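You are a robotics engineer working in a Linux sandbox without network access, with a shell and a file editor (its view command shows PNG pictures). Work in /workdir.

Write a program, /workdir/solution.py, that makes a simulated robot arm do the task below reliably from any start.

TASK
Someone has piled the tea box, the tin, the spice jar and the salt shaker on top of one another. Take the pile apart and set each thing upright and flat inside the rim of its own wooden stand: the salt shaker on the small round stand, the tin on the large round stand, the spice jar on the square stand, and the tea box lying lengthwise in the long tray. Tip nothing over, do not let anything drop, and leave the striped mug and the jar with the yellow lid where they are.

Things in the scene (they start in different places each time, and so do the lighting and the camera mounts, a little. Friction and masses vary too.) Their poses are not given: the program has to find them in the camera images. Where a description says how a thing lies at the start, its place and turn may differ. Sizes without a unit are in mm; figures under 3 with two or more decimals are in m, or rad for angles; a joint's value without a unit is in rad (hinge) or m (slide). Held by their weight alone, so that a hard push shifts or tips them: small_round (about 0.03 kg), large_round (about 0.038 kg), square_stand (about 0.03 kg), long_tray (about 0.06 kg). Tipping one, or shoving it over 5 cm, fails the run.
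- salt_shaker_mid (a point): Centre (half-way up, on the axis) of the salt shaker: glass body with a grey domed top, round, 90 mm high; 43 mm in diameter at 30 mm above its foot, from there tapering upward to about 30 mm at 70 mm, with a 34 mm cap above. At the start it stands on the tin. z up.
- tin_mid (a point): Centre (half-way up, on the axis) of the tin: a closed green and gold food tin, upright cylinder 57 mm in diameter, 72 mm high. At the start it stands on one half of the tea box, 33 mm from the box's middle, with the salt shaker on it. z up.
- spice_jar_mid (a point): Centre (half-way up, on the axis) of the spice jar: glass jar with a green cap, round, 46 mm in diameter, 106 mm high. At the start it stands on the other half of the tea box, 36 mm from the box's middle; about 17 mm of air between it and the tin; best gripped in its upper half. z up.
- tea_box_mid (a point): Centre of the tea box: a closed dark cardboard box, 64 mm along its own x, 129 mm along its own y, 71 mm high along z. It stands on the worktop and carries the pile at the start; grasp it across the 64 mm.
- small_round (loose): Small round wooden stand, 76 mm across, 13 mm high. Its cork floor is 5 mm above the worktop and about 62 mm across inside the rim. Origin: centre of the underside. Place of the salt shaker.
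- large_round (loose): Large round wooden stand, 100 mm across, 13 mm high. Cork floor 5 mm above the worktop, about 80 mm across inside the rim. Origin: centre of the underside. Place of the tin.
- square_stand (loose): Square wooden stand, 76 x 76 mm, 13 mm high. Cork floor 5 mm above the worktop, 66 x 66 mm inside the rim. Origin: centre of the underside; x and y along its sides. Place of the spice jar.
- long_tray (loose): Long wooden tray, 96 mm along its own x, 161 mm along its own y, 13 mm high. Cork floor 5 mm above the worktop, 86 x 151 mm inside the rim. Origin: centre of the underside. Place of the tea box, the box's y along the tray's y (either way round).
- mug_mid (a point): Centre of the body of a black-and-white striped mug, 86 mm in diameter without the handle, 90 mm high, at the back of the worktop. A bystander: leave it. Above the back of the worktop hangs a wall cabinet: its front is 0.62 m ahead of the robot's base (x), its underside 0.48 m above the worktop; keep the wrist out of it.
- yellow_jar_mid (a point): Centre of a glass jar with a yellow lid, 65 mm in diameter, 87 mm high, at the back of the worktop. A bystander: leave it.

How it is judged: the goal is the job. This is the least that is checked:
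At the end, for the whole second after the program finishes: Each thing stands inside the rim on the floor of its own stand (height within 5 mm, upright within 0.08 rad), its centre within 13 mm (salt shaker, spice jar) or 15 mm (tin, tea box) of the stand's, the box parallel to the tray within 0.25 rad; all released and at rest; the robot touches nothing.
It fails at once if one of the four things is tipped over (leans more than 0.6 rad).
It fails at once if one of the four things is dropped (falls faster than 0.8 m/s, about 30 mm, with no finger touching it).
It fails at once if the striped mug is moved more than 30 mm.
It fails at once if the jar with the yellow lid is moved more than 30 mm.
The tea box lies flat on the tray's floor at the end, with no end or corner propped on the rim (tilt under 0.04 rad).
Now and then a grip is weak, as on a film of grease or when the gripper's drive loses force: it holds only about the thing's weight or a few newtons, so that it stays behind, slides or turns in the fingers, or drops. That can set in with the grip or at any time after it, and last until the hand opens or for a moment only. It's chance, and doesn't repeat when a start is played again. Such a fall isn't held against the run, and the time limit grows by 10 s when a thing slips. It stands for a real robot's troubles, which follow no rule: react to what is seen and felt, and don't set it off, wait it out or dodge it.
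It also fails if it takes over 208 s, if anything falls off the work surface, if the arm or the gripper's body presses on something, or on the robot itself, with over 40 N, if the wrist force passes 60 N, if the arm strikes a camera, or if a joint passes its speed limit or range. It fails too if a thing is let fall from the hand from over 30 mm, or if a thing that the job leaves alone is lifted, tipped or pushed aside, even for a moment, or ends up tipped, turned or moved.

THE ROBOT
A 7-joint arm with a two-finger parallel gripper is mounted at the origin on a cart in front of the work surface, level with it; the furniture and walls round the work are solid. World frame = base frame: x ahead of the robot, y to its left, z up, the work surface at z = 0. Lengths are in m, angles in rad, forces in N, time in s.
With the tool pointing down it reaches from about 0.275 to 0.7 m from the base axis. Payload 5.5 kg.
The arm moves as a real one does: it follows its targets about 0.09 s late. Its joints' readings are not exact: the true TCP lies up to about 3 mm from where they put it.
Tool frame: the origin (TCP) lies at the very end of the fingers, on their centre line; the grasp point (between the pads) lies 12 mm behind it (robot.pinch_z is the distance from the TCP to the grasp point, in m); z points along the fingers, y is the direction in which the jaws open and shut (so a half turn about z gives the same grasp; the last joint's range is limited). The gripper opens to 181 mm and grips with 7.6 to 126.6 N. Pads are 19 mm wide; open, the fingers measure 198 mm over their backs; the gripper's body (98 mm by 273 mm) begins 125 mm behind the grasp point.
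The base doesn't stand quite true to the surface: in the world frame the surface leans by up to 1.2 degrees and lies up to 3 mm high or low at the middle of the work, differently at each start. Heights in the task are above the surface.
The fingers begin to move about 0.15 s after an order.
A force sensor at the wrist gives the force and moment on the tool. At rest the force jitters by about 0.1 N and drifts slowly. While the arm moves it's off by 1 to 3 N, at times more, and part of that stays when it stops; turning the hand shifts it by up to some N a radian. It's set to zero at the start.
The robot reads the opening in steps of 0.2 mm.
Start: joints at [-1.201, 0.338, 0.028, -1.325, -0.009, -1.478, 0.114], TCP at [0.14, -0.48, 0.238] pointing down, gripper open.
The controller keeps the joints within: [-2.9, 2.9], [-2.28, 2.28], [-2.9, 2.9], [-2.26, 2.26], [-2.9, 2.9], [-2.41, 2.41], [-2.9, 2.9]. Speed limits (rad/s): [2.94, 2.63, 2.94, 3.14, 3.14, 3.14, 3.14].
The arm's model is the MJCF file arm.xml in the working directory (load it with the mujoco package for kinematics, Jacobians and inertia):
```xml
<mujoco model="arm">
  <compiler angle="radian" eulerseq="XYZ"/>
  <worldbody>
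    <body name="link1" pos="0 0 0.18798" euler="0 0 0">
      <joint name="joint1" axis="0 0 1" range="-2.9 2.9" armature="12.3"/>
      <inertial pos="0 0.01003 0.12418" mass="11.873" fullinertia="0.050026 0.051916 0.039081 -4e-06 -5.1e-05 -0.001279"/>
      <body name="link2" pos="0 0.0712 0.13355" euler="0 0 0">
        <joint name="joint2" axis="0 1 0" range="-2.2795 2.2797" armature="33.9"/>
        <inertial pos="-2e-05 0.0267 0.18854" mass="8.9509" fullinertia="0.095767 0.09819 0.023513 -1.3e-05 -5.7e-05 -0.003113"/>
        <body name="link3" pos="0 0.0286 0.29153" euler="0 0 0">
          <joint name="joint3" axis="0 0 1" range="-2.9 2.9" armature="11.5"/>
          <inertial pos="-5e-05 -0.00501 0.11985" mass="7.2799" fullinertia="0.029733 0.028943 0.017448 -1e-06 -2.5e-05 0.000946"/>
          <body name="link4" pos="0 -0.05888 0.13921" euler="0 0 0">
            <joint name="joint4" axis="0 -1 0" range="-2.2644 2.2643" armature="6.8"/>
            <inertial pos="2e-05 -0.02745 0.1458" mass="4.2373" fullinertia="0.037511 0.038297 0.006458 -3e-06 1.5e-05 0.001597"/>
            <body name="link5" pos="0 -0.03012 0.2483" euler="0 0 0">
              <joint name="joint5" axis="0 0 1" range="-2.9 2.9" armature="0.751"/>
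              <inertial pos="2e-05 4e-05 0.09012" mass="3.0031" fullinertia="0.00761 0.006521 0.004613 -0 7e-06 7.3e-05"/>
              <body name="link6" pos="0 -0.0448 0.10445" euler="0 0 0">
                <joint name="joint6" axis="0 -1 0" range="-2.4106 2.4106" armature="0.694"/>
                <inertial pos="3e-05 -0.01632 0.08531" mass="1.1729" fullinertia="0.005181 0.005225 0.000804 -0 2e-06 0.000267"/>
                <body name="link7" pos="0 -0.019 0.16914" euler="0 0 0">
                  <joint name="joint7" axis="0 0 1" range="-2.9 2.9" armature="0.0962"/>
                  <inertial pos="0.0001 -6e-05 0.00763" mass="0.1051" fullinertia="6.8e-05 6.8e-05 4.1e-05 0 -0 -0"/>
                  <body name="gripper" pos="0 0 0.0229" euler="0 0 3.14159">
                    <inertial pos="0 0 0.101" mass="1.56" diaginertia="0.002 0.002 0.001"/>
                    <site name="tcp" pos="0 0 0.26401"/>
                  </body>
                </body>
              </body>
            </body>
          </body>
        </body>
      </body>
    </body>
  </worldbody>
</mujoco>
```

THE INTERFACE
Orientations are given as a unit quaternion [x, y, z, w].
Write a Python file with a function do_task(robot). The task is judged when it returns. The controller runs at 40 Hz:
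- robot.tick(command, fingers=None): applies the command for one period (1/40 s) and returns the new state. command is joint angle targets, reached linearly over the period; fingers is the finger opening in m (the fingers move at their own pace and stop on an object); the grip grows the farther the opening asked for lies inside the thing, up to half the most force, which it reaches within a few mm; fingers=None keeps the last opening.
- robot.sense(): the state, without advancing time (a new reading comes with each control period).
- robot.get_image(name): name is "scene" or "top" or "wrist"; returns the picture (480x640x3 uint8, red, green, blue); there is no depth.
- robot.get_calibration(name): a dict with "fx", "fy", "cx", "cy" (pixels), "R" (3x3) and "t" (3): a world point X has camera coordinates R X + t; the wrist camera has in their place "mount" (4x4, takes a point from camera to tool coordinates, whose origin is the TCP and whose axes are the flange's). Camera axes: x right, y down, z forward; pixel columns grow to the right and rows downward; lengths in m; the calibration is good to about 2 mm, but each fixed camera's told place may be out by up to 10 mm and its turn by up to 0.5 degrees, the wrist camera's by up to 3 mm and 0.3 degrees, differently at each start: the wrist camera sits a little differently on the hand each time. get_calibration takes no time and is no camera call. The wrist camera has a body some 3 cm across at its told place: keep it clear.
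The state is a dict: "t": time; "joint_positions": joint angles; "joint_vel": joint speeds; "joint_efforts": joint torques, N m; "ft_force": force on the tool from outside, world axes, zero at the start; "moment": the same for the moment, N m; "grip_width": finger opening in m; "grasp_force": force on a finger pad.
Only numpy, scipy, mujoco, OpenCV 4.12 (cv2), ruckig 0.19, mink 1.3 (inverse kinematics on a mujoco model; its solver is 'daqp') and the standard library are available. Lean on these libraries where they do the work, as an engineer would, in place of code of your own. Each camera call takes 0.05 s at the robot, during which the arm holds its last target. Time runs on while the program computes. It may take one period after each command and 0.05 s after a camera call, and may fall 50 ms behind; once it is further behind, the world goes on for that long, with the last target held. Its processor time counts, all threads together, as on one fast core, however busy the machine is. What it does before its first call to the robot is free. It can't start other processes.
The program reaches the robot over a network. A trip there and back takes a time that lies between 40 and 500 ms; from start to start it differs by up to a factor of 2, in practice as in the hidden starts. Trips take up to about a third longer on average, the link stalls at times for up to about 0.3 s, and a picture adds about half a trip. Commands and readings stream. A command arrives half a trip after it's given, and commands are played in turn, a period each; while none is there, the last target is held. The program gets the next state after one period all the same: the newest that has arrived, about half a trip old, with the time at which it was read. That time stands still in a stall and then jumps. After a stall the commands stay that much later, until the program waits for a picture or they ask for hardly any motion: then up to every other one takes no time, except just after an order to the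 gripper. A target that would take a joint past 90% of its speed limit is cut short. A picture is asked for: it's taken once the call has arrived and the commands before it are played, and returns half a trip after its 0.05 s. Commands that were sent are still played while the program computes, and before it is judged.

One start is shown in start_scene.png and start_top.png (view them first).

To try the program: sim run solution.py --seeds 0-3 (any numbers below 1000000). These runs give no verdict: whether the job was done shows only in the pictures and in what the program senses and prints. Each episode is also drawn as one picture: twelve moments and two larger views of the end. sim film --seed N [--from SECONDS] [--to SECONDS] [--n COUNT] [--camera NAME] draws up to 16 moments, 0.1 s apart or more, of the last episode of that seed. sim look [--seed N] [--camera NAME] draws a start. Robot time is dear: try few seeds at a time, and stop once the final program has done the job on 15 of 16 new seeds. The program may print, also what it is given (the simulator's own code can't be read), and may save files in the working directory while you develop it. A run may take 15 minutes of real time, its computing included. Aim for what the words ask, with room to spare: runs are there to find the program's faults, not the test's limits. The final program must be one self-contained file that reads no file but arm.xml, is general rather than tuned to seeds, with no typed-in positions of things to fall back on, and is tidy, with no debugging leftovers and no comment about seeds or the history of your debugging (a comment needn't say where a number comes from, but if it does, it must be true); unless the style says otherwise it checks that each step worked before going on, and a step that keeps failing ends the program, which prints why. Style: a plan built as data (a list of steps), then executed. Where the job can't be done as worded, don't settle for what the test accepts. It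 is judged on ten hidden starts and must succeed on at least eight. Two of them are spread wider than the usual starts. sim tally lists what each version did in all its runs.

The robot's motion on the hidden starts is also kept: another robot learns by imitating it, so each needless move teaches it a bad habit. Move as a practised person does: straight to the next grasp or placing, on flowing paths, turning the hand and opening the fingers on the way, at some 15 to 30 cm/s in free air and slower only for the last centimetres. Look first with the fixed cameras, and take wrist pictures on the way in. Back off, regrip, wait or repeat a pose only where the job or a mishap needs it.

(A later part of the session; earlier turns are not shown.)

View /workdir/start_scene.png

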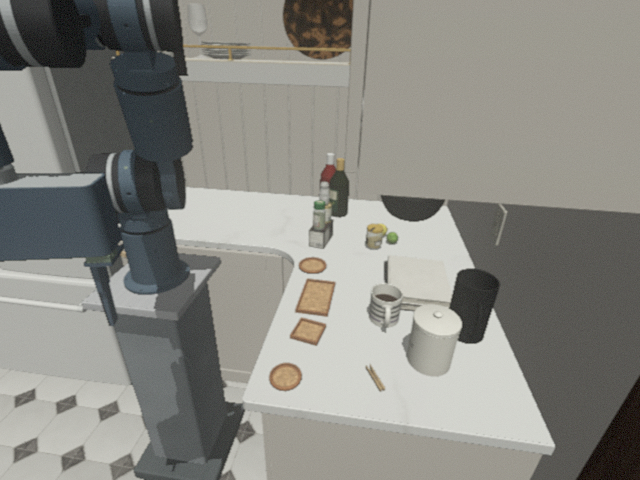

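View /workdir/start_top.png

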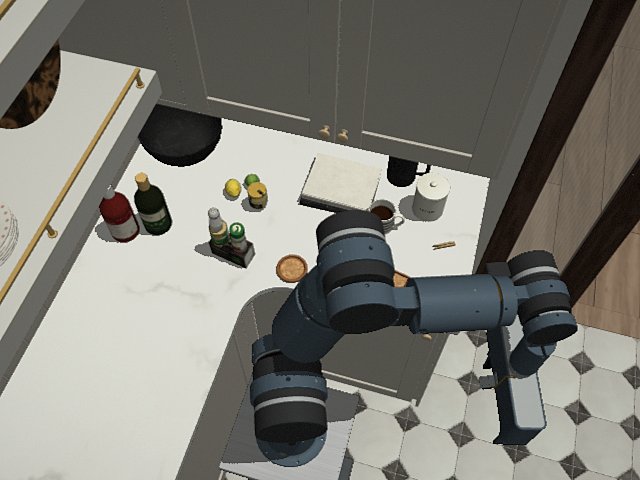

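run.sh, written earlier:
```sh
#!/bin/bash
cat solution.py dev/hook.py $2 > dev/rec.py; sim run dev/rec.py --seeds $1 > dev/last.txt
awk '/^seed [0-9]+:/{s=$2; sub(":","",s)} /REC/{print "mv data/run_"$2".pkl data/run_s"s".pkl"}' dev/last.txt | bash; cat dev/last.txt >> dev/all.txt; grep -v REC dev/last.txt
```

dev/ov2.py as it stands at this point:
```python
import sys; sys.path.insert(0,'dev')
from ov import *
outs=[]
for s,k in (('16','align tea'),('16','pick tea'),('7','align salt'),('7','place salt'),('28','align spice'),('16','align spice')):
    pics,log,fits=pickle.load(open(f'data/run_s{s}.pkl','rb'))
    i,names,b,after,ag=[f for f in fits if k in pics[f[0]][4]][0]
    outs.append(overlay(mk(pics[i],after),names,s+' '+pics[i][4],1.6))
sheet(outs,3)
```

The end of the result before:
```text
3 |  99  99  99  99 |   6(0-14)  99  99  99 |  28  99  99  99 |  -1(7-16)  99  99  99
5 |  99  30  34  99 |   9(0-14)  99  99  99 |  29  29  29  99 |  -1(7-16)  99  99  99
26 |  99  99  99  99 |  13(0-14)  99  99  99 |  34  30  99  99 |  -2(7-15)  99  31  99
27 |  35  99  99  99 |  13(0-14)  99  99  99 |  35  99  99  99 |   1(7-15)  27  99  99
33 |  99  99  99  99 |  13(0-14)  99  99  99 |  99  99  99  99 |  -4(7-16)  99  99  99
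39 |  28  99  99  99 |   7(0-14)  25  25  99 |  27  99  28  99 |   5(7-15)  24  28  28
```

```bash
cd /workdir && (cat dev/inj.py; echo "FAULT={BOX:('stay',0)}") > dev/injA.py
(cat dev/inj.py; echo "FAULT={BOX:('slide',.015)}") > dev/injB.py
bash dev/run.sh 39 dev/injA.py; bash dev/run.sh 37 dev/injB.py
```

```text
seed 39: ran (40.71 s, 0.36 s of it while the program computed)
  peaks (forces smoothed over 0.04 s; joint_speed as a share of its limit): {'wrist_N': 15.95, 'joint_speed': 0.49}
  printed:
      0.0 survey salt shaker  
      0.0 scan salt shaker  
      0.0 inspect salt shaker [ 0.5605 -0.0022 -0.0046 -3.0241] plane [-0.0034 -0.0047  0.0074] [sal 1.00 spi 0.98 tin 0.50 tea 0.35 sma 0.98 squ 1.00 lar 0.78 fin 0.95]
      3.4 pick salt shaker [0.   0.25 0.   0.   0.07] w 0.0326 F 64 [sal 1.00 spi 0.70 tin 0.42 tea 0.22]
      5.5 carry salt shaker min gf 63.2 w 32.4..32.4 
      7.5 align salt shaker doubt 0.000 [sal 1.00] slip [ 0.    0.01 -0.  ] [sma 0.42 squ 0.99] slip [-0.21  0.   -0.  ]
      7.8 place salt shaker off [ 2.22 -0.7   5.23 -1.58] Fz 12.9 gf 9.1 [sal 1.00 sma 0.48 squ 1.00] slip [ 0.8  0.  -0. ]
      9.4 pick spice jar [0.8 0.4 0.  0.8 0. ] w 0.0456 F 64 [spi 0.98 tin 1.00 tea 0.20]
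     12.5 carry spice jar min gf 33.4 w 45.6..46.0 
     14.4 align spice jar doubt 0.000 [spi 1.00] slip [ 0.82 -0.02 -0.  ] [sma 0.63 squ 0.12] slip [ 0.84 -0.02 -0.  ]
     14.9 place spice jar off [ 2.07 -1.35  5.28 -1.01] Fz 17.2 gf 7.7 [spi 1.00 sma 0.43 squ 0.16] slip [ 2.13 -0.    0.  ]
     16.3 pick tin [0.8  0.25 0.   0.8  0.  ] w 0.0566 F 63 [tin 0.82 tea 0.07]
     20.0 carry tin min gf 63.3 w 56.4..56.6 
     21.4 align tin doubt 0.000 [tin 0.80] slip [-0.06 -0.02 -0.  ] [lar 0.40 lon 0.88] slip [-0.11 -0.02 -0.  ]
     21.7 place tin off [ 0.43  0.46  5.05 -0.77] Fz 11.7 gf 6.1 [tin 0.75 lar 0.45] slip [ 2.21 -0.   -0.  ]
     23.2 pick tea box [ 1.71  0.   -0.09  1.44  0.  ] w 0.0658 F 63 [tea 0.45]
    INJECT stay
     26.6 carry tea box min gf 0.0 w 52.0..65.8 
    Step 'carry' failed: the tea box slipped out of the fingers. Trying again.
     28.1 find tea box [ 0.5552 -0.0019 -0.0052  0.131 ] [tea 1.00 squ 0.79 lar 0.77]
     31.1 pick tea box [-1.44  0.    0.09 -1.7   0.  ] w 0.0658 F 63 [tea 0.45]
     34.0 carry tea box min gf 61.9 w 65.5..65.7 
     36.3 align tea box doubt 0.000 [tea 0.32] slip [0.51 0.02 0.03] [tea 0.32] slip [0.38 0.02 0.03] [tea 0.32] slip [0.26 0.02 0.03] [lon 0.19] slip [0.22 0.01 0.03]
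     36.6 place tea box off [ 1.19  1.14  5.17 -6.28] Fz 0.1 gf 59.3 [tea 0.32 lon 0.37] slip [0.6  0.03 0.07]
     37.9 withdraw tea box off [ 2.9   0.92  5.19 -6.28] [tea 0.30 lon 0.43]
    All four things stand on their stands.
seed 39 drawn, picture: /workdir/pics/film_66_39.png
1 run
seed 37: ran (34.34 s, 0.16 s of it while the program computed)
  peaks (forces smoothed over 0.04 s; joint_speed as a share of its limit): {'wrist_N': 24.8, 'joint_speed': 0.52}
  printed:
      0.0 survey salt shaker  
      0.0 scan salt shaker  
      0.0 inspect salt shaker [ 0.5199  0.0058 -0.0034  0.259 ] plane [-0.0037 -0.0017 -0.0046] [sal 1.00 spi 0.88 tin 0.53 tea 0.38 sma 1.00 squ 1.00 lar 0.85 fin 0.95]
      3.2 pick salt shaker [0.   0.25 0.   0.   0.  ] w 0.0323 F 63 [sal 1.00 spi 0.35 tin 0.27 tea 0.19]
      5.1 carry salt shaker min gf 62.8 w 32.3..32.3 
      7.0 align salt shaker doubt 0.000 [sal 1.00] slip [ 1.05  0.   -0.  ] [sma 0.38 squ 0.99] slip [-0.06  0.   -0.  ]
      7.3 place salt shaker off [ 3.91 -2.12  4.94 -1.59] Fz 24.8 gf 11.8 [sal 1.00 sma 0.50 squ 0.95] slip [ 0.98  0.   -0.  ]
      8.7 pick spice jar [-0.8   0.25  0.   -0.8   0.14] w 0.0458 F 63 [spi 1.00 tin 1.00 tea 0.18]
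     12.1 carry spice jar min gf 63.1 w 45.8..45.8 
     14.2 align spice jar doubt 0.000 [spi 1.00] slip [-0.47 -0.03 -0.  ] [squ 0.41] slip [-0.48 -0.03 -0.  ]
     14.5 place spice jar off [ 1.68 -0.92  5.01 -3.6 ] Fz 10.5 gf 5.2 [spi 1.00 squ 0.42] slip [ 1.09 -0.   -0.  ]
     16.0 pick tin [-0.8   0.25  0.   -0.8   0.  ] w 0.0566 F 63 [tin 0.80 tea 0.11]
     18.8 carry tin min gf 63.1 w 56.6..56.6 
     20.5 align tin doubt 0.000 [tin 0.78] slip [-0.62 -0.02 -0.  ] [lar 0.40] slip [-0.54 -0.02 -0.  ]
     20.9 place tin off [ 0.89  0.38  5.27 -2.36] Fz 19.8 gf 8.8 [tin 0.78 lar 0.43] slip [ 0.47 -0.   -0.  ]
     22.3 pick tea box [-1.32  0.3   0.    1.29  0.  ] w 0.0638 F 63 [tea 0.65]
    INJECT slide 0.015
     25.2 carry tea box min gf 63.2 w 63.8..63.8 
     28.2 align tea box doubt 0.006 [tea 0.11] slip [-0.43 -0.    0.  ] [tea 0.51] slip [-15.44  -0.     0.  ] [tea 0.51] slip [-15.55  -0.     0.  ] [lon 0.57] slip [-15.54  -0.     0.  ]
     28.5 place tea box off [ 1.03 -0.32  5.07 -3.15] Fz 9.3 gf 3.5 [tea 0.53 lon 0.23] slip [-15.08   0.01   0.  ]
     31.4 withdraw tea box off [ 1.33 -1.34  5.06 -3.14] [tea 0.69 lon 0.47]
    All four things stand on their stands.
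seed 37 drawn, picture: /workdir/pics/film_67_37.png
1 run
```

```bash
cd /workdir && awk 'length>100{print FNR": "length": "$0}' solution.py; python -m pyflakes solution.py; sed -n '/^# ---.* the job/,$p' solution.py
```

View /workdir/pics/film_66_39.png

```text
# -------------------------------------------------------------------------------- the job

LOOK_HEIGHT = 0.33           # of the grasp point when the wrist camera takes a wide look
HOVER = 0.05                # a thing's foot above its stand when the wrist camera looks
HEADROOM = 0.04             # under a carried thing, enough even if it has slid in the fingers
FINGER_GAP = 0.011          # between each open finger and the thing
SQUEEZE = 0.012             # how far inside a thing the fingers are sent
# Opening the firm grip by this much leaves about 10 N; the softer the thing, the more it takes.
EASE = {SALT: 0.0006, JAR: 0.0004, TIN: 0.0004, BOX: 0.0002}
# How far the eased hand goes on past the expected touch. The jar and the tin just slide up in
# the fingers, but the tapered shaker soon wedges, and the box jams if it lands on an edge.
PRESS = {SALT: 0.0015, JAR: 0.003, TIN: 0.003, BOX: -0.0005}

# The hand's yaw, tilt and roll at the pick and at the place, and the bow of the way between.
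Grip = namedtuple("Grip", "pick place bow")


class Planner:
    """Chooses grips and routes among bodies whose x, y, z and yaw are given by name."""

    BOWS = (0.0, 0.07, 0.14)

    def __init__(self, kinematics, poses, thing, stand_measured=True):
        self.kinematics, self.poses, self.thing = kinematics, poses, thing
        # A stand still to be measured is looked at from short of it, or the thing would hide it.
        self.short = 0.0 if stand_measured else 0.07
        self.others = {name: pose for name, pose in poses.items() if name != thing}
        self.opening = GRIP_WIDTH[thing] + 2 * FINGER_GAP
        # How far the hand must rise from its grip for the fingertips to clear the thing.
        self.clear = SHAPES[thing].height - GRIP_HEIGHT[thing] + kinematics.pinch + 0.018

    def grasp(self, angles):
        return raised(np.r_[self.poses[self.thing][:3], angles], GRIP_HEIGHT[self.thing])

    def release(self, angles):
        stand = self.poses[STAND_OF[self.thing]]
        return raised(np.r_[stand[:3], angles], CORK + GRIP_HEIGHT[self.thing])

    @staticmethod
    def obstacles(poses, radius, below):
        """Bodies as obstacles to what reaches `radius` round and `below` the grasp point."""
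        found = []
        for name, pose in poses.items():
            width, length, height, is_round = SHAPES[name]
            size = width * (0.5 if is_round else 0.65) + radius
            for along in {(width - length) / 2, 0, (length - width) / 2}:
                x, y = pose[:2] + along * turn(pose[3])[:2, 1]
                found.append((x, y, size, pose[2] + height + below))
        return found

    def carry_obstacles(self):
        others = {name: pose for name, pose in self.others.items() if name != STAND_OF[self.thing]}
        return self.obstacles(others, SHAPES[self.thing].length / 2 + 0.025,
                              GRIP_HEIGHT[self.thing] + HEADROOM)

    def carry(self, start, grip):
        """From a grasp to the pose by the thing's stand from which the wrist camera looks.

        The fingers leave as if the thing might stay behind: straight up until they would clear it.
        """
        goal, obstacles = raised(self.release(grip.place), HOVER), self.carry_obstacles()
        goal[:2] -= self.short * turn(goal[3])[:2, 0]
        goal[2] = max([goal[2]] + [height for x, y, radius, height in obstacles
                                   if np.hypot(*(goal[:2] - [x, y])) < radius - 0.015])
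        own_place = (*start[:2], SHAPES[self.thing].length / 2 + 0.04, start[2] + self.clear)
        return Route(start).over(goal, obstacles + [own_place], self.clear, grip.bow)

    def reach(self, arm, goal, rise=0.0):
        """For the empty hand: the most direct route with room enough, or else the roomiest."""
        opening = max(arm.opening, self.opening)
        self.kinematics.furnish(self.others, opening)
        obstacles = self.obstacles(self.poses, opening / 2 + 0.03, self.kinematics.pinch + 0.022)
        best_room, best = -np.inf, None
        for climb_last, bow in itertools.product((False, True), self.BOWS):
            route = Route(arm.pose).over(goal, obstacles, rise, bow, climb_last)
            room, _ = self.kinematics.room(route.checkpoints(), arm.joints, best_room)
            if room > best_room + 0.002:
                best_room, best = room, route
            if best_room > WANTED_ROOM - 0.002:
                break
        if best_room < LEAST_ROOM - 0.002:
            raise Mishap(f"there is no room to reach the {self.thing}")
        return best

    def candidates(self):
        """The grips that keep the thing upright: tilt and roll are the same at both ends."""
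        if SHAPES[self.thing].round:
            tilts, rolls, ends = (0.1, 0.25, 0.4, 0.55), [0.0], [np.linspace(-1.6, 1.6, 9)] * 2
        else:       # the box sets the yaw, so it may take some roll to keep off the wall cabinet
            tilts, rolls = (0.0, 0.15, 0.3, 0.45, 0.6), 0.03 * np.arange(-5, 6)
            ends = [[nearest_turn(self.poses[name][3] + np.pi / 2, side * np.pi / 2, np.pi)
                     for side in (-1, 1)] for name in (BOX, TRAY)]
        choices = itertools.product(*ends, tilts, rolls, self.BOWS)
        return [Grip((pick, tilt, roll), (place, tilt, roll), bow)
                for pick, place, tilt, roll, bow in choices]

    def grip(self, yaw_before, yaw_after):
        """The grip with the least sum of hand turning and lack of room."""

        def effort(grip):
            (pick, tilt, roll), place = grip.pick, grip.place[0]
            yaws = [yaw for yaw in (yaw_before, pick, place, yaw_after) if yaw is not None]
            turning = np.abs(np.diff(yaws)).sum() + 0.2 * abs(place - pick) + 0.2 * abs(place)
            return turning + 2 * abs(tilt - 0.22) + 10 * abs(roll) + 200 * roll ** 2 + 2 * grip.bow

        @functools.cache
        def room_at(end, angles):
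            self.kinematics.furnish(self.others, self.opening)
            descent = [raised(end(angles), self.clear), end(angles)]
            return self.kinematics.room(descent, self.kinematics.guess(descent[0]))

        scale = 0.009       # lacking this much room is as bad as a radian of turning
        best_cost, best = np.inf, None
        for turning, grip in sorted((effort(grip), grip) for grip in self.candidates()):
            if turning > best_cost - 0.1:
                break
            enough = max(LEAST_ROOM, WANTED_ROOM - scale * np.sqrt(best_cost - 0.1 - turning))
            room, at_pick = room_at(self.grasp, grip.pick)
            if room > enough:
                room = min(room, room_at(self.release, grip.place)[0])
            if room > enough:
                self.kinematics.furnish(self.others, GRIP_WIDTH[self.thing])
                way = self.carry(self.grasp(grip.pick), grip).checkpoints()
                room = min(room, self.kinematics.room(way, at_pick, enough)[0])
            if room > enough:
                best_cost, best = turning + ((WANTED_ROOM - room) / scale) ** 2, grip
        if best is None:
            raise Mishap(f"there is no room to move the {self.thing}")
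        return best


class Job:
    """The steps of the plan. Each raises Mishap if it finds that it has not worked."""

    def __init__(self, robot, kinematics):
        kinematics.pinch = robot.pinch_z
        self.robot, self.kinematics = robot, kinematics
        self.arm, self.world = Arm(robot, kinematics), World()
        self.views, self.stands_certain = [], False
        self.failures, self.placed = Counter(), set()
        self.box_yaw = None         # the hand's yaw for the box, which earlier grips work round to
        self.holding = self.grip = None     # the thing in the hand, and the Grip chosen for it
        self.width = self.in_hand = None    # the opening on it; its foot from the grasp point
        self.doubt = 0.0            # how far the held thing's foot may be from where it seems
        self.last_felt = None       # where a thing was when it left the fingers

    # ---- looking

    def fixed_view(self, camera):
        image, calibration = self.robot.get_image(camera), self.robot.get_calibration(camera)
        view = View(image, calibration, calibration["R"].T, -calibration["R"].T @ calibration["t"])
        if camera == "top":         # the arm hides part of the worktop from it
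            for body in self.kinematics.bulk(self.arm.joints):
                view.paint(view.robot, body, 1)
        view.balance(view.pixels(Grid((0.44, -0.38), (0.7, 0.55), 0.01), 0.0))
        return view

    def wrist_view(self):
        image, calibration = self.robot.get_image("wrist"), self.robot.get_calibration("wrist")
        state = self.arm.state = self.robot.sense()
        tool = self.kinematics.tool(state["joint_positions"])
        return WristView(image, calibration, tool, state["grip_width"], self.world)

    def wide_view(self, xy, thing):
        """Bring the open hand to where its camera sees well round a point, and take a picture."""
        height = LOOK_HEIGHT - 0.02 * (self.failures[thing] % 3)    # a retry looks from elsewhere
        pose = np.array([min(xy[0] - 0.085, 0.47), np.clip(xy[1], -0.3, 0.31), height, 0, 0.25, 0])
        if pose[0] < 0.41:          # close to the base the elbow cannot fold enough for the tilt
            pose[[0, 4]] = max(xy[0] - 0.04, 0.33), 0.1
        planner = self.planner(thing)       # a lost thing may stand right under the hand
        rise = max(0.0, CORK + GRIP_HEIGHT[thing] + planner.clear - self.arm.pose[2])
        route = planner.reach(self.arm, pose, rise)
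        self.arm.follow(route, fingers=lambda now: 0.18 if now[2] > 0.26 else self.arm.opening)
        view = self.wrist_view()
        self.views.append(view)
        if not self.stands_certain and not self.placed:
            self.locate_stands()
        return view

    def view_in_hand(self, thing):
        """A wrist picture, with the held thing entered where the hand has taken it."""
        view, world, now = self.wrist_view(), self.world, self.arm.measured()
        if self.lost():
            self.give_up_hold(thing, now)
        world.held, world.axes = thing, turn(now[3])[:, [1, 0]]
        foot = now[:3] + turn(now[3]) @ self.in_hand
        world.mean[world.index[thing][2]] = foot[2]
        world.reset(thing, [*foot[:2], now[3] - np.pi / 2], [0.001, 0.001, 0.01], [0, 1, 3])
        world.reset("slip", world["slip"], [0.015, 0.1, 0.002 + abs(now[5]) / 2])
        return view

    def locate_stands(self):
        poses, lead = find_stands(self.views)
        self.stands_certain = lead > 8e-4
        for name, pose in poses.items():
            self.world.put(name, pose, 0.0, 0.015)

    def put_pile(self, pose, spread):
        lengthwise = np.r_[turn(pose[2])[:, 1], 0]
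        for name, (along, height) in IN_PILE.items():
            self.world.put(name, np.r_[pose[:2] + along * lengthwise[:2], pose[2]], height, spread)
        for name in (JAR, TIN):
            self.world.observe({name: lengthwise, BOX: -lengthwise}, IN_PILE[name][0], 0.002)

    # ---- judging

    def planner(self, thing):
        return Planner(self.kinematics, {name: self.world[name] for name in SHAPES}, thing,
                       self.world.measured(STAND_OF[thing]))

    def lost(self):
        return self.arm.state["grip_width"] < GRIP_WIDTH[self.holding] - SQUEEZE + 0.003

    def give_up_hold(self, thing, pose):
        self.last_felt, self.holding, self.world.held = pose[:2], None, None
        self.world.reset("slip", 0, World.SPREAD["slip"])
        raise Mishap(f"the {thing} slipped out of the fingers")

    def inside_rim(self, thing):
        world, stand = self.world, STAND_OF[thing]
        offset = (world.foot(thing) - world[stand][:3])[:2]
        if SHAPES[stand].round:
            return np.linalg.norm(offset) < PLAY[thing] - 0.0015
        swing = abs(self.skew(thing)) * np.array([SHAPES[thing].length, SHAPES[thing].width]) / 2
        corner = np.abs(offset @ turn(world[stand][3])[:2, :2]) + swing
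        return corner.max() < PLAY[thing] - 0.0015

    def skew(self, thing):
        """The turn that would bring the box parallel to its tray."""
        return nearest_turn(self.world[TRAY][3] - self.world[BOX][3], 0, np.pi) * (thing == BOX)

    def confirm_release(self):
        arm, parted = self.arm, self.arm.opening - 2 * FINGER_GAP + 0.003
        if not arm.wait(lambda: arm.state["grip_width"] > parted, 2.0):
            raise Mishap("the fingers do not open")

    # ---- steps

    def survey(self, _):
        """Find the stands and the pile roughly, with the fixed cameras."""
        world = self.world
        if not self.views:
            self.views = [self.fixed_view("scene"), self.fixed_view("top")]
            self.locate_stands()
        grid = Grid(*WORK_AREA, 0.008)
        free = (grid.xy[..., 0] > 0.31) & (grid.xy[..., 0] < 0.63) & (grid.xy[..., 1] < 0.55)
        for name in STANDS:
            free &= grid.distance(world[name]) > 0.07
        self.put_pile(find_pile(self.views, grid, free), 0.02)
        at_last = {name: world[STAND_OF.get(name, name)] for name in SHAPES} | {BOX: world[BOX]}
        with contextlib.suppress(Mishap):       # the true places may leave more room than these
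            self.box_yaw = Planner(self.kinematics, at_last, BOX).grip(0.0, None).pick[0]

    def scan(self, thing):
        """On the way to the pile, measure the stands that will be out of sight from there."""
        world = self.world
        passed = [world[name][:2] for name in STANDS
                  if world[name][1] < min(world[BOX][1], 0.39) - 0.39 and not world.measured(name)]
        if passed:
            view = self.wide_view(np.mean(passed, axis=0) + [0, 0.1], thing)
            view.fit(view.stands_in_sight(), fingers=True)

    def inspect(self, thing):
        """Measure the pile, and the stands round it, with the wrist camera."""
        world = self.world
        view = self.wide_view(world[BOX][:2] - [0, 0.08], thing)
        if view.search(JAR, 0.11) < 0.3:
            raise Mishap("the pile is not where the fixed cameras showed it")
        grid = Grid(world[JAR][:2] - 0.11, world[JAR][:2] + 0.11, 0.0025)
        lid = grid.match(view.cue_map(gold, grid, world.top(TIN)[2]), FACES[TIN].shape)
        beside_jar = np.abs(grid.distance(world[JAR]) - (IN_PILE[JAR][0] - IN_PILE[TIN][0])) < 0.004
        axis = world[JAR][:2] - grid.xy[peak(lid * beside_jar)]
        yaw = np.arctan2(-axis[0], axis[1])
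        self.put_pile(np.r_[world[JAR][:2] - IN_PILE[JAR][0] * turn(yaw)[:2, 1], yaw], 0.005)
        agreement = view.fit([*THINGS, *view.stands_in_sight()], fingers=True)
        for name in THINGS:
            if agreement[name] < 0.1:
                raise Mishap(f"the {name} cannot be made out in the pile")

    def pick(self, thing):
        """Go to the thing and grip it firmly."""
        world, arm, planner = self.world, self.arm, self.planner(thing)
        self.last_felt = world[thing][:2]
        self.grip = planner.grip(arm.pose[3], None if thing == BOX else self.box_yaw)
        grasp = planner.grasp(self.grip.pick)
        route = planner.reach(arm, raised(grasp, planner.clear))
        route.to(raised(grasp, 0.02), RISE_SPEED).to(grasp, CLOSING_SPEED)
        self.confirm_release()
        arm.follow(route, fingers=lambda _: planner.opening)
        arm.tick(fingers=GRIP_WIDTH[thing] - SQUEEZE)
        view = self.wrist_view()        # taken before the fingers start to move
        pile = [name for name in THINGS if np.linalg.norm((world[name] - world[thing])[:2]) < 0.08]
        for name in pile:
            world.loosen(name, [0.002, 0.002, 0, 0.02])
        view.fit(pile)
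        if not arm.wait(lambda: arm.state["grasp_force"] > 40, 0.9):    # a weak grip: take it anew
            arm.tick(fingers=planner.opening)
            self.confirm_release()
            arm.tick(fingers=GRIP_WIDTH[thing] - SQUEEZE)
            arm.wait(lambda: arm.state["grasp_force"] > 40, 1.5)
        self.width, now = arm.state["grip_width"], arm.measured()
        if arm.state["grasp_force"] < 40 or abs(self.width - GRIP_WIDTH[thing]) > 0.008:
            raise Mishap(f"the fingers did not close firmly on the {thing}")
        self.holding = thing
        self.in_hand = turn(-now[3]) @ (world[thing][:3] - now[:3]) * [1, 0, 1]

    def carry(self, thing):
        """Take the thing to just above its stand, feeling that it stays in the fingers."""
        route = self.planner(thing).carry(self.arm.pose, self.grip)
        lost_at = self.arm.follow(route, stop=self.lost)
        if lost_at is not None:
            self.give_up_hold(thing, lost_at)

    def align(self, thing):
        """See where the stand is, and whether the thing has slid or turned in the fingers."""
        world, stand = self.world, STAND_OF[thing]
        view = self.view_in_hand(thing)
        stands = {stand, *view.stands_in_sight()}
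        if not world.measured(stand) and view.search(stand, 0.035) < 0.3:
            raise Mishap(f"the {stand} is not where the fixed cameras showed it")
        seen = view.fit_held() > 0.2
        view.fit(sorted(stands))
        slide, pitch, _ = world["slip"]
        slid, turned = slide < -0.005, abs(pitch) > 0.08 + 1.5 * world.spread("slip")[1]
        self.doubt = 0.03 if not seen else 0.006 if slid or turned else 0.0
        if not (seen and slid):
            world.observe({"slip": [1, 0, 0]}, 0, 0.0007)
        if not (seen and turned):
            world.observe({"slip": [0, 1, 0]}, 0, 0.003)

    def setting_down(self, thing):
        """The hand pose at which the held thing touches the middle of its stand."""
        world, stand, now = self.world, STAND_OF[thing], self.arm.measured()
        planner, spin, slipped = self.planner(thing), self.skew(thing), world["slip"][1]
        self.kinematics.furnish(planner.others, planner.opening)
        for righting in (slipped, slipped / 2, 0):      # undo a turn in the fingers, room allowing
            undo = Rotation.from_rotvec(-righting * world.axes[:, 0])
            foot = undo.apply(world.foot(thing) - now[:3])
            goal = now + [0, 0, 0, spin, righting, 0]
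            goal[:3] = world[stand][:3] + CORK * UP - turn(spin) @ foot
            descent = [raised(goal, HOVER), goal]
            if abs(righting) < 0.02 or self.kinematics.room(descent, self.arm.joints)[0] > 0:
                break
        # One edge hangs lower by what turn is left, or if the box has settled to rolled pads.
        slant = SHAPES[thing].length * abs(slipped - righting) + SHAPES[thing].width * abs(now[5])
        return raised(goal, slant / 2)

    def place(self, thing):
        """Lower the thing with an eased grip, see that it is inside the rim, and open the hand."""
        world, arm = self.world, self.arm
        goal, route = self.setting_down(thing), Route(arm.pose)
        earliest = raised(goal, self.doubt)     # at which the thing may touch
        if np.linalg.norm((goal - arm.pose)[:2]) > 0.025:
            route.over(raised(earliest, 0.035), self.planner(thing).carry_obstacles(), 0.0, 0.0)
        else:
            route.to(raised(earliest, min(0.03, arm.pose[2] - earliest[2])), RISE_SPEED)
        route.to(raised(earliest, 0.01), CLOSING_SPEED).to(raised(goal, -PRESS[thing]), TOUCH_SPEED)
        hanging, firm = arm.state["ft_force"][2], GRIP_WIDTH[thing] - SQUEEZE
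        eased = min(self.width, arm.state["grip_width"], GRIP_WIDTH[thing]) + EASE[thing]
        arm.follow(route, fingers=lambda now: eased if now[2] < earliest[2] + 0.02 else firm)
        lowest = goal[2] + world["slip"][0] - 0.006
        while self.doubt and arm.pose[2] > lowest:      # after a slip, feel for the touch
            if arm.wait(lambda: arm.state["ft_force"][2] > hanging + 1.0, 0.5):
                break
            arm.follow(Route(arm.pose).to(raised(arm.pose, -0.0025), TOUCH_SPEED))
        view = self.view_in_hand(thing)
        if thing != BOX:
            world.observe({"slip": [0, 1, 0]}, world["slip"][1], 0.01)
        agreement = view.fit([thing, *sorted({STAND_OF[thing], *view.stands_in_sight()})])
        if agreement[thing] > 0.2 and not self.inside_rim(thing):
            arm.tick(fingers=firm)
            arm.wait(lambda: arm.state["grasp_force"] > 40, 1.0)
            arm.follow(Route(arm.pose).to(raised(arm.pose, 0.03)))
            raise Mishap(f"the {thing} came down off centre")
        arm.tick(fingers=GRIP_WIDTH[thing] + 2 * FINGER_GAP)
        pose = np.r_[world.foot(thing)[:2], world[thing][3]]
        self.holding = world.held = None
        world.reset("slip", 0, World.SPREAD["slip"])
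        world.put(thing, pose, CORK, 0.002)
        if agreement[thing] <= 0.2:
            self.last_felt = pose[:2]
            raise Mishap(f"the {thing} cannot be seen on its stand")
        self.placed.add(thing)

    def find(self, thing):
        """After a mishap, let go and look where the thing stands now."""
        world = self.world
        self.arm.tick(fingers=max(self.arm.opening, GRIP_WIDTH[thing] + 2 * FINGER_GAP))
        self.confirm_release()
        view = self.wide_view(self.last_felt, thing)
        for name in SHAPES:
            if np.linalg.norm(world[name][:2] - self.last_felt) < 0.15:
                world.loosen(name, [0.002, 0.002, 0, 0.03])
        before, found = world.save(), []
        supports = [name for name in (BOX, TIN) if THINGS.index(name) > THINGS.index(thing)]
        for support in (None, *supports):
            world.restore(before)
            view.aim()
            if support:
                place, height = world[support], IN_PILE[support][1] + SHAPES[support].height
                reach = SHAPES[support].length / 2
            else:
                place, height, reach = self.last_felt, CORK / 2, 0.13
            world.put(thing, np.r_[place[:2], 0], height, 0.1, 0.001 if support else 0.003)
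            if view.search(thing, reach) > 0.3:
                others = [name for name in THINGS if name != thing and name not in self.placed]
                agreement = view.fit([thing, *others, *view.stands_in_sight()])
                found.append((agreement[thing], bool(support), world.save()))
        agreement, on_pile, state = max(found, key=lambda one: one[:2], default=(0, False, None))
        world.restore(state if agreement > 0.4 else before)
        if agreement <= 0.4:
            raise Mishap(f"the {thing} is not to be seen standing near where it was lost")
        if not on_pile and self.inside_rim(thing):
            self.placed.add(thing)

    def withdraw(self, thing):
        """Lift the open hand clear of the last thing, and see that it has stayed in its place."""
        world, arm = self.world, self.arm
        self.confirm_release()
        rise = world[thing][2] + GRIP_HEIGHT[thing] + self.planner(thing).clear - arm.pose[2]
        if rise > 0:
            arm.follow(Route(arm.pose).to(raised(arm.pose, rise)))
        world.loosen(thing, [0.002, 0.002, 0, 0.02])
        self.wrist_view().fit([thing, STAND_OF[thing]])
        if not self.inside_rim(thing):
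            self.placed.discard(thing)
            self.last_felt = world[thing][:2]
            raise Mishap(f"the {thing} has not stayed inside the rim")

    def repair(self, step):
        """The steps that lead from a failed one back to where the plan can go on."""
        if step.action in LOOKING:
            actions = LOOKING
        elif self.holding:
            actions = ("align", "place")
        else:
            actions = ("find", *MOVING)
        return [Step(action, step.thing) for action in actions]


Step = namedtuple("Step", "action thing")
LOOKING = ("survey", "scan", "inspect")
MOVING = ("pick", "carry", "align", "place")
PLAN = [*(Step(action, SALT) for action in LOOKING),
        *(Step(action, thing) for thing in THINGS for action in MOVING),
        Step("withdraw", BOX)]
RETRIES = 4                 # for each thing


def do_task(robot):
    kinematics = Kinematics()
    job, steps = Job(robot, kinematics), deque(PLAN)
    while steps:
        step = steps.popleft()
        if step.action in MOVING and step.thing in job.placed:
            continue
        try:
            getattr(job, step.action)(step.thing)
        except Mishap as mishap:
            job.failures[step.thing] += 1
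            if job.failures[step.thing] > RETRIES:
                print(f"Giving up at step '{step.action}': {mishap}.")
                return
            print(f"Step '{step.action}' failed: {mishap}. Trying again.")
            repair = job.repair(step)
            steps = deque(repair + [later for later in (step, *steps) if later not in repair])
    print("All four things stand on their stands.")
```

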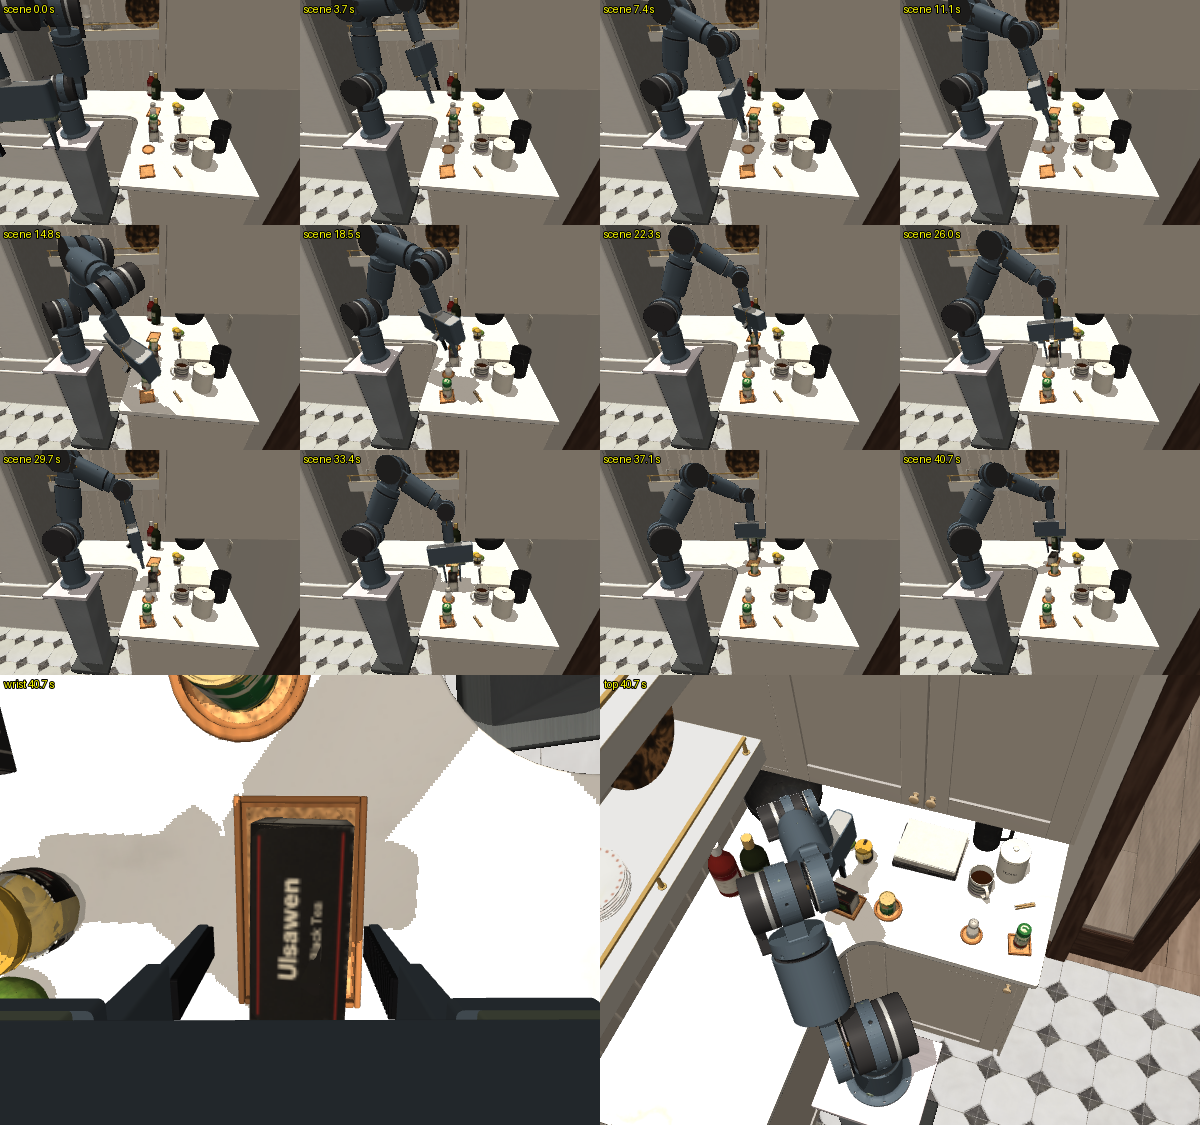

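```bash
cd /workdir && python - <<'E'
import pickle,numpy as np
for s in (0,1,2,3,5,6,9,14,20,16,28,30,37,39):
    try: pics,log,fits=pickle.load(open(f'data/run_s{s}.pkl','rb'))
    except Exception as e: continue
    print(s,[sum(l[0]==p[4] for l in log[p[5]:p[5]+60]) for p in pics if p[4].startswith('pick')])
E
cat > dev/e10.py <<'E'
exec(open('dev/ed.py').read())
rep("LOOK_HEIGHT = 0.33           #","LOOK_HEIGHT = 0.33          #")
rep("# Opening the firm grip by this much leaves about 10 N; the softer the thing, the more it takes.","# Opening the firm grip by this much leaves about 10 N on each thing.")
rep("PLAN = [*(Step(action, SALT) for action in LOOKING),","PLAN = [*(Step(action, SALT) for action in LOOKING),        # on the way to the first thing")
rep('''        planner = self.planner(thing)       # a lost thing may stand right under the hand
''','''        planner = self.planner(thing)
        # A lost thing may stand right under the hand, which then has to rise clear of it first.
''')
done()
E
python dev/e10.py
```

```text
0 [6, 7, 5, 4]
1 [5, 5, 5, 4]
2 [5, 5, 4, 6, 5]
3 [7, 7, 7, 6]
5 [7, 6, 6, 7]
6 [5, 6, 5, 5]
9 [7, 7, 8, 8]
14 [5, 5, 6, 6]
20 [6, 7, 5, 5]
16 [4, 5, 6, 29, 4, 3]
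28 [4, 5, 4, 3, 7]
30 [7, 5, 6, 8, 5]
37 [6, 4, 4, 7]
39 [5, 6, 6, 31, 5]
```

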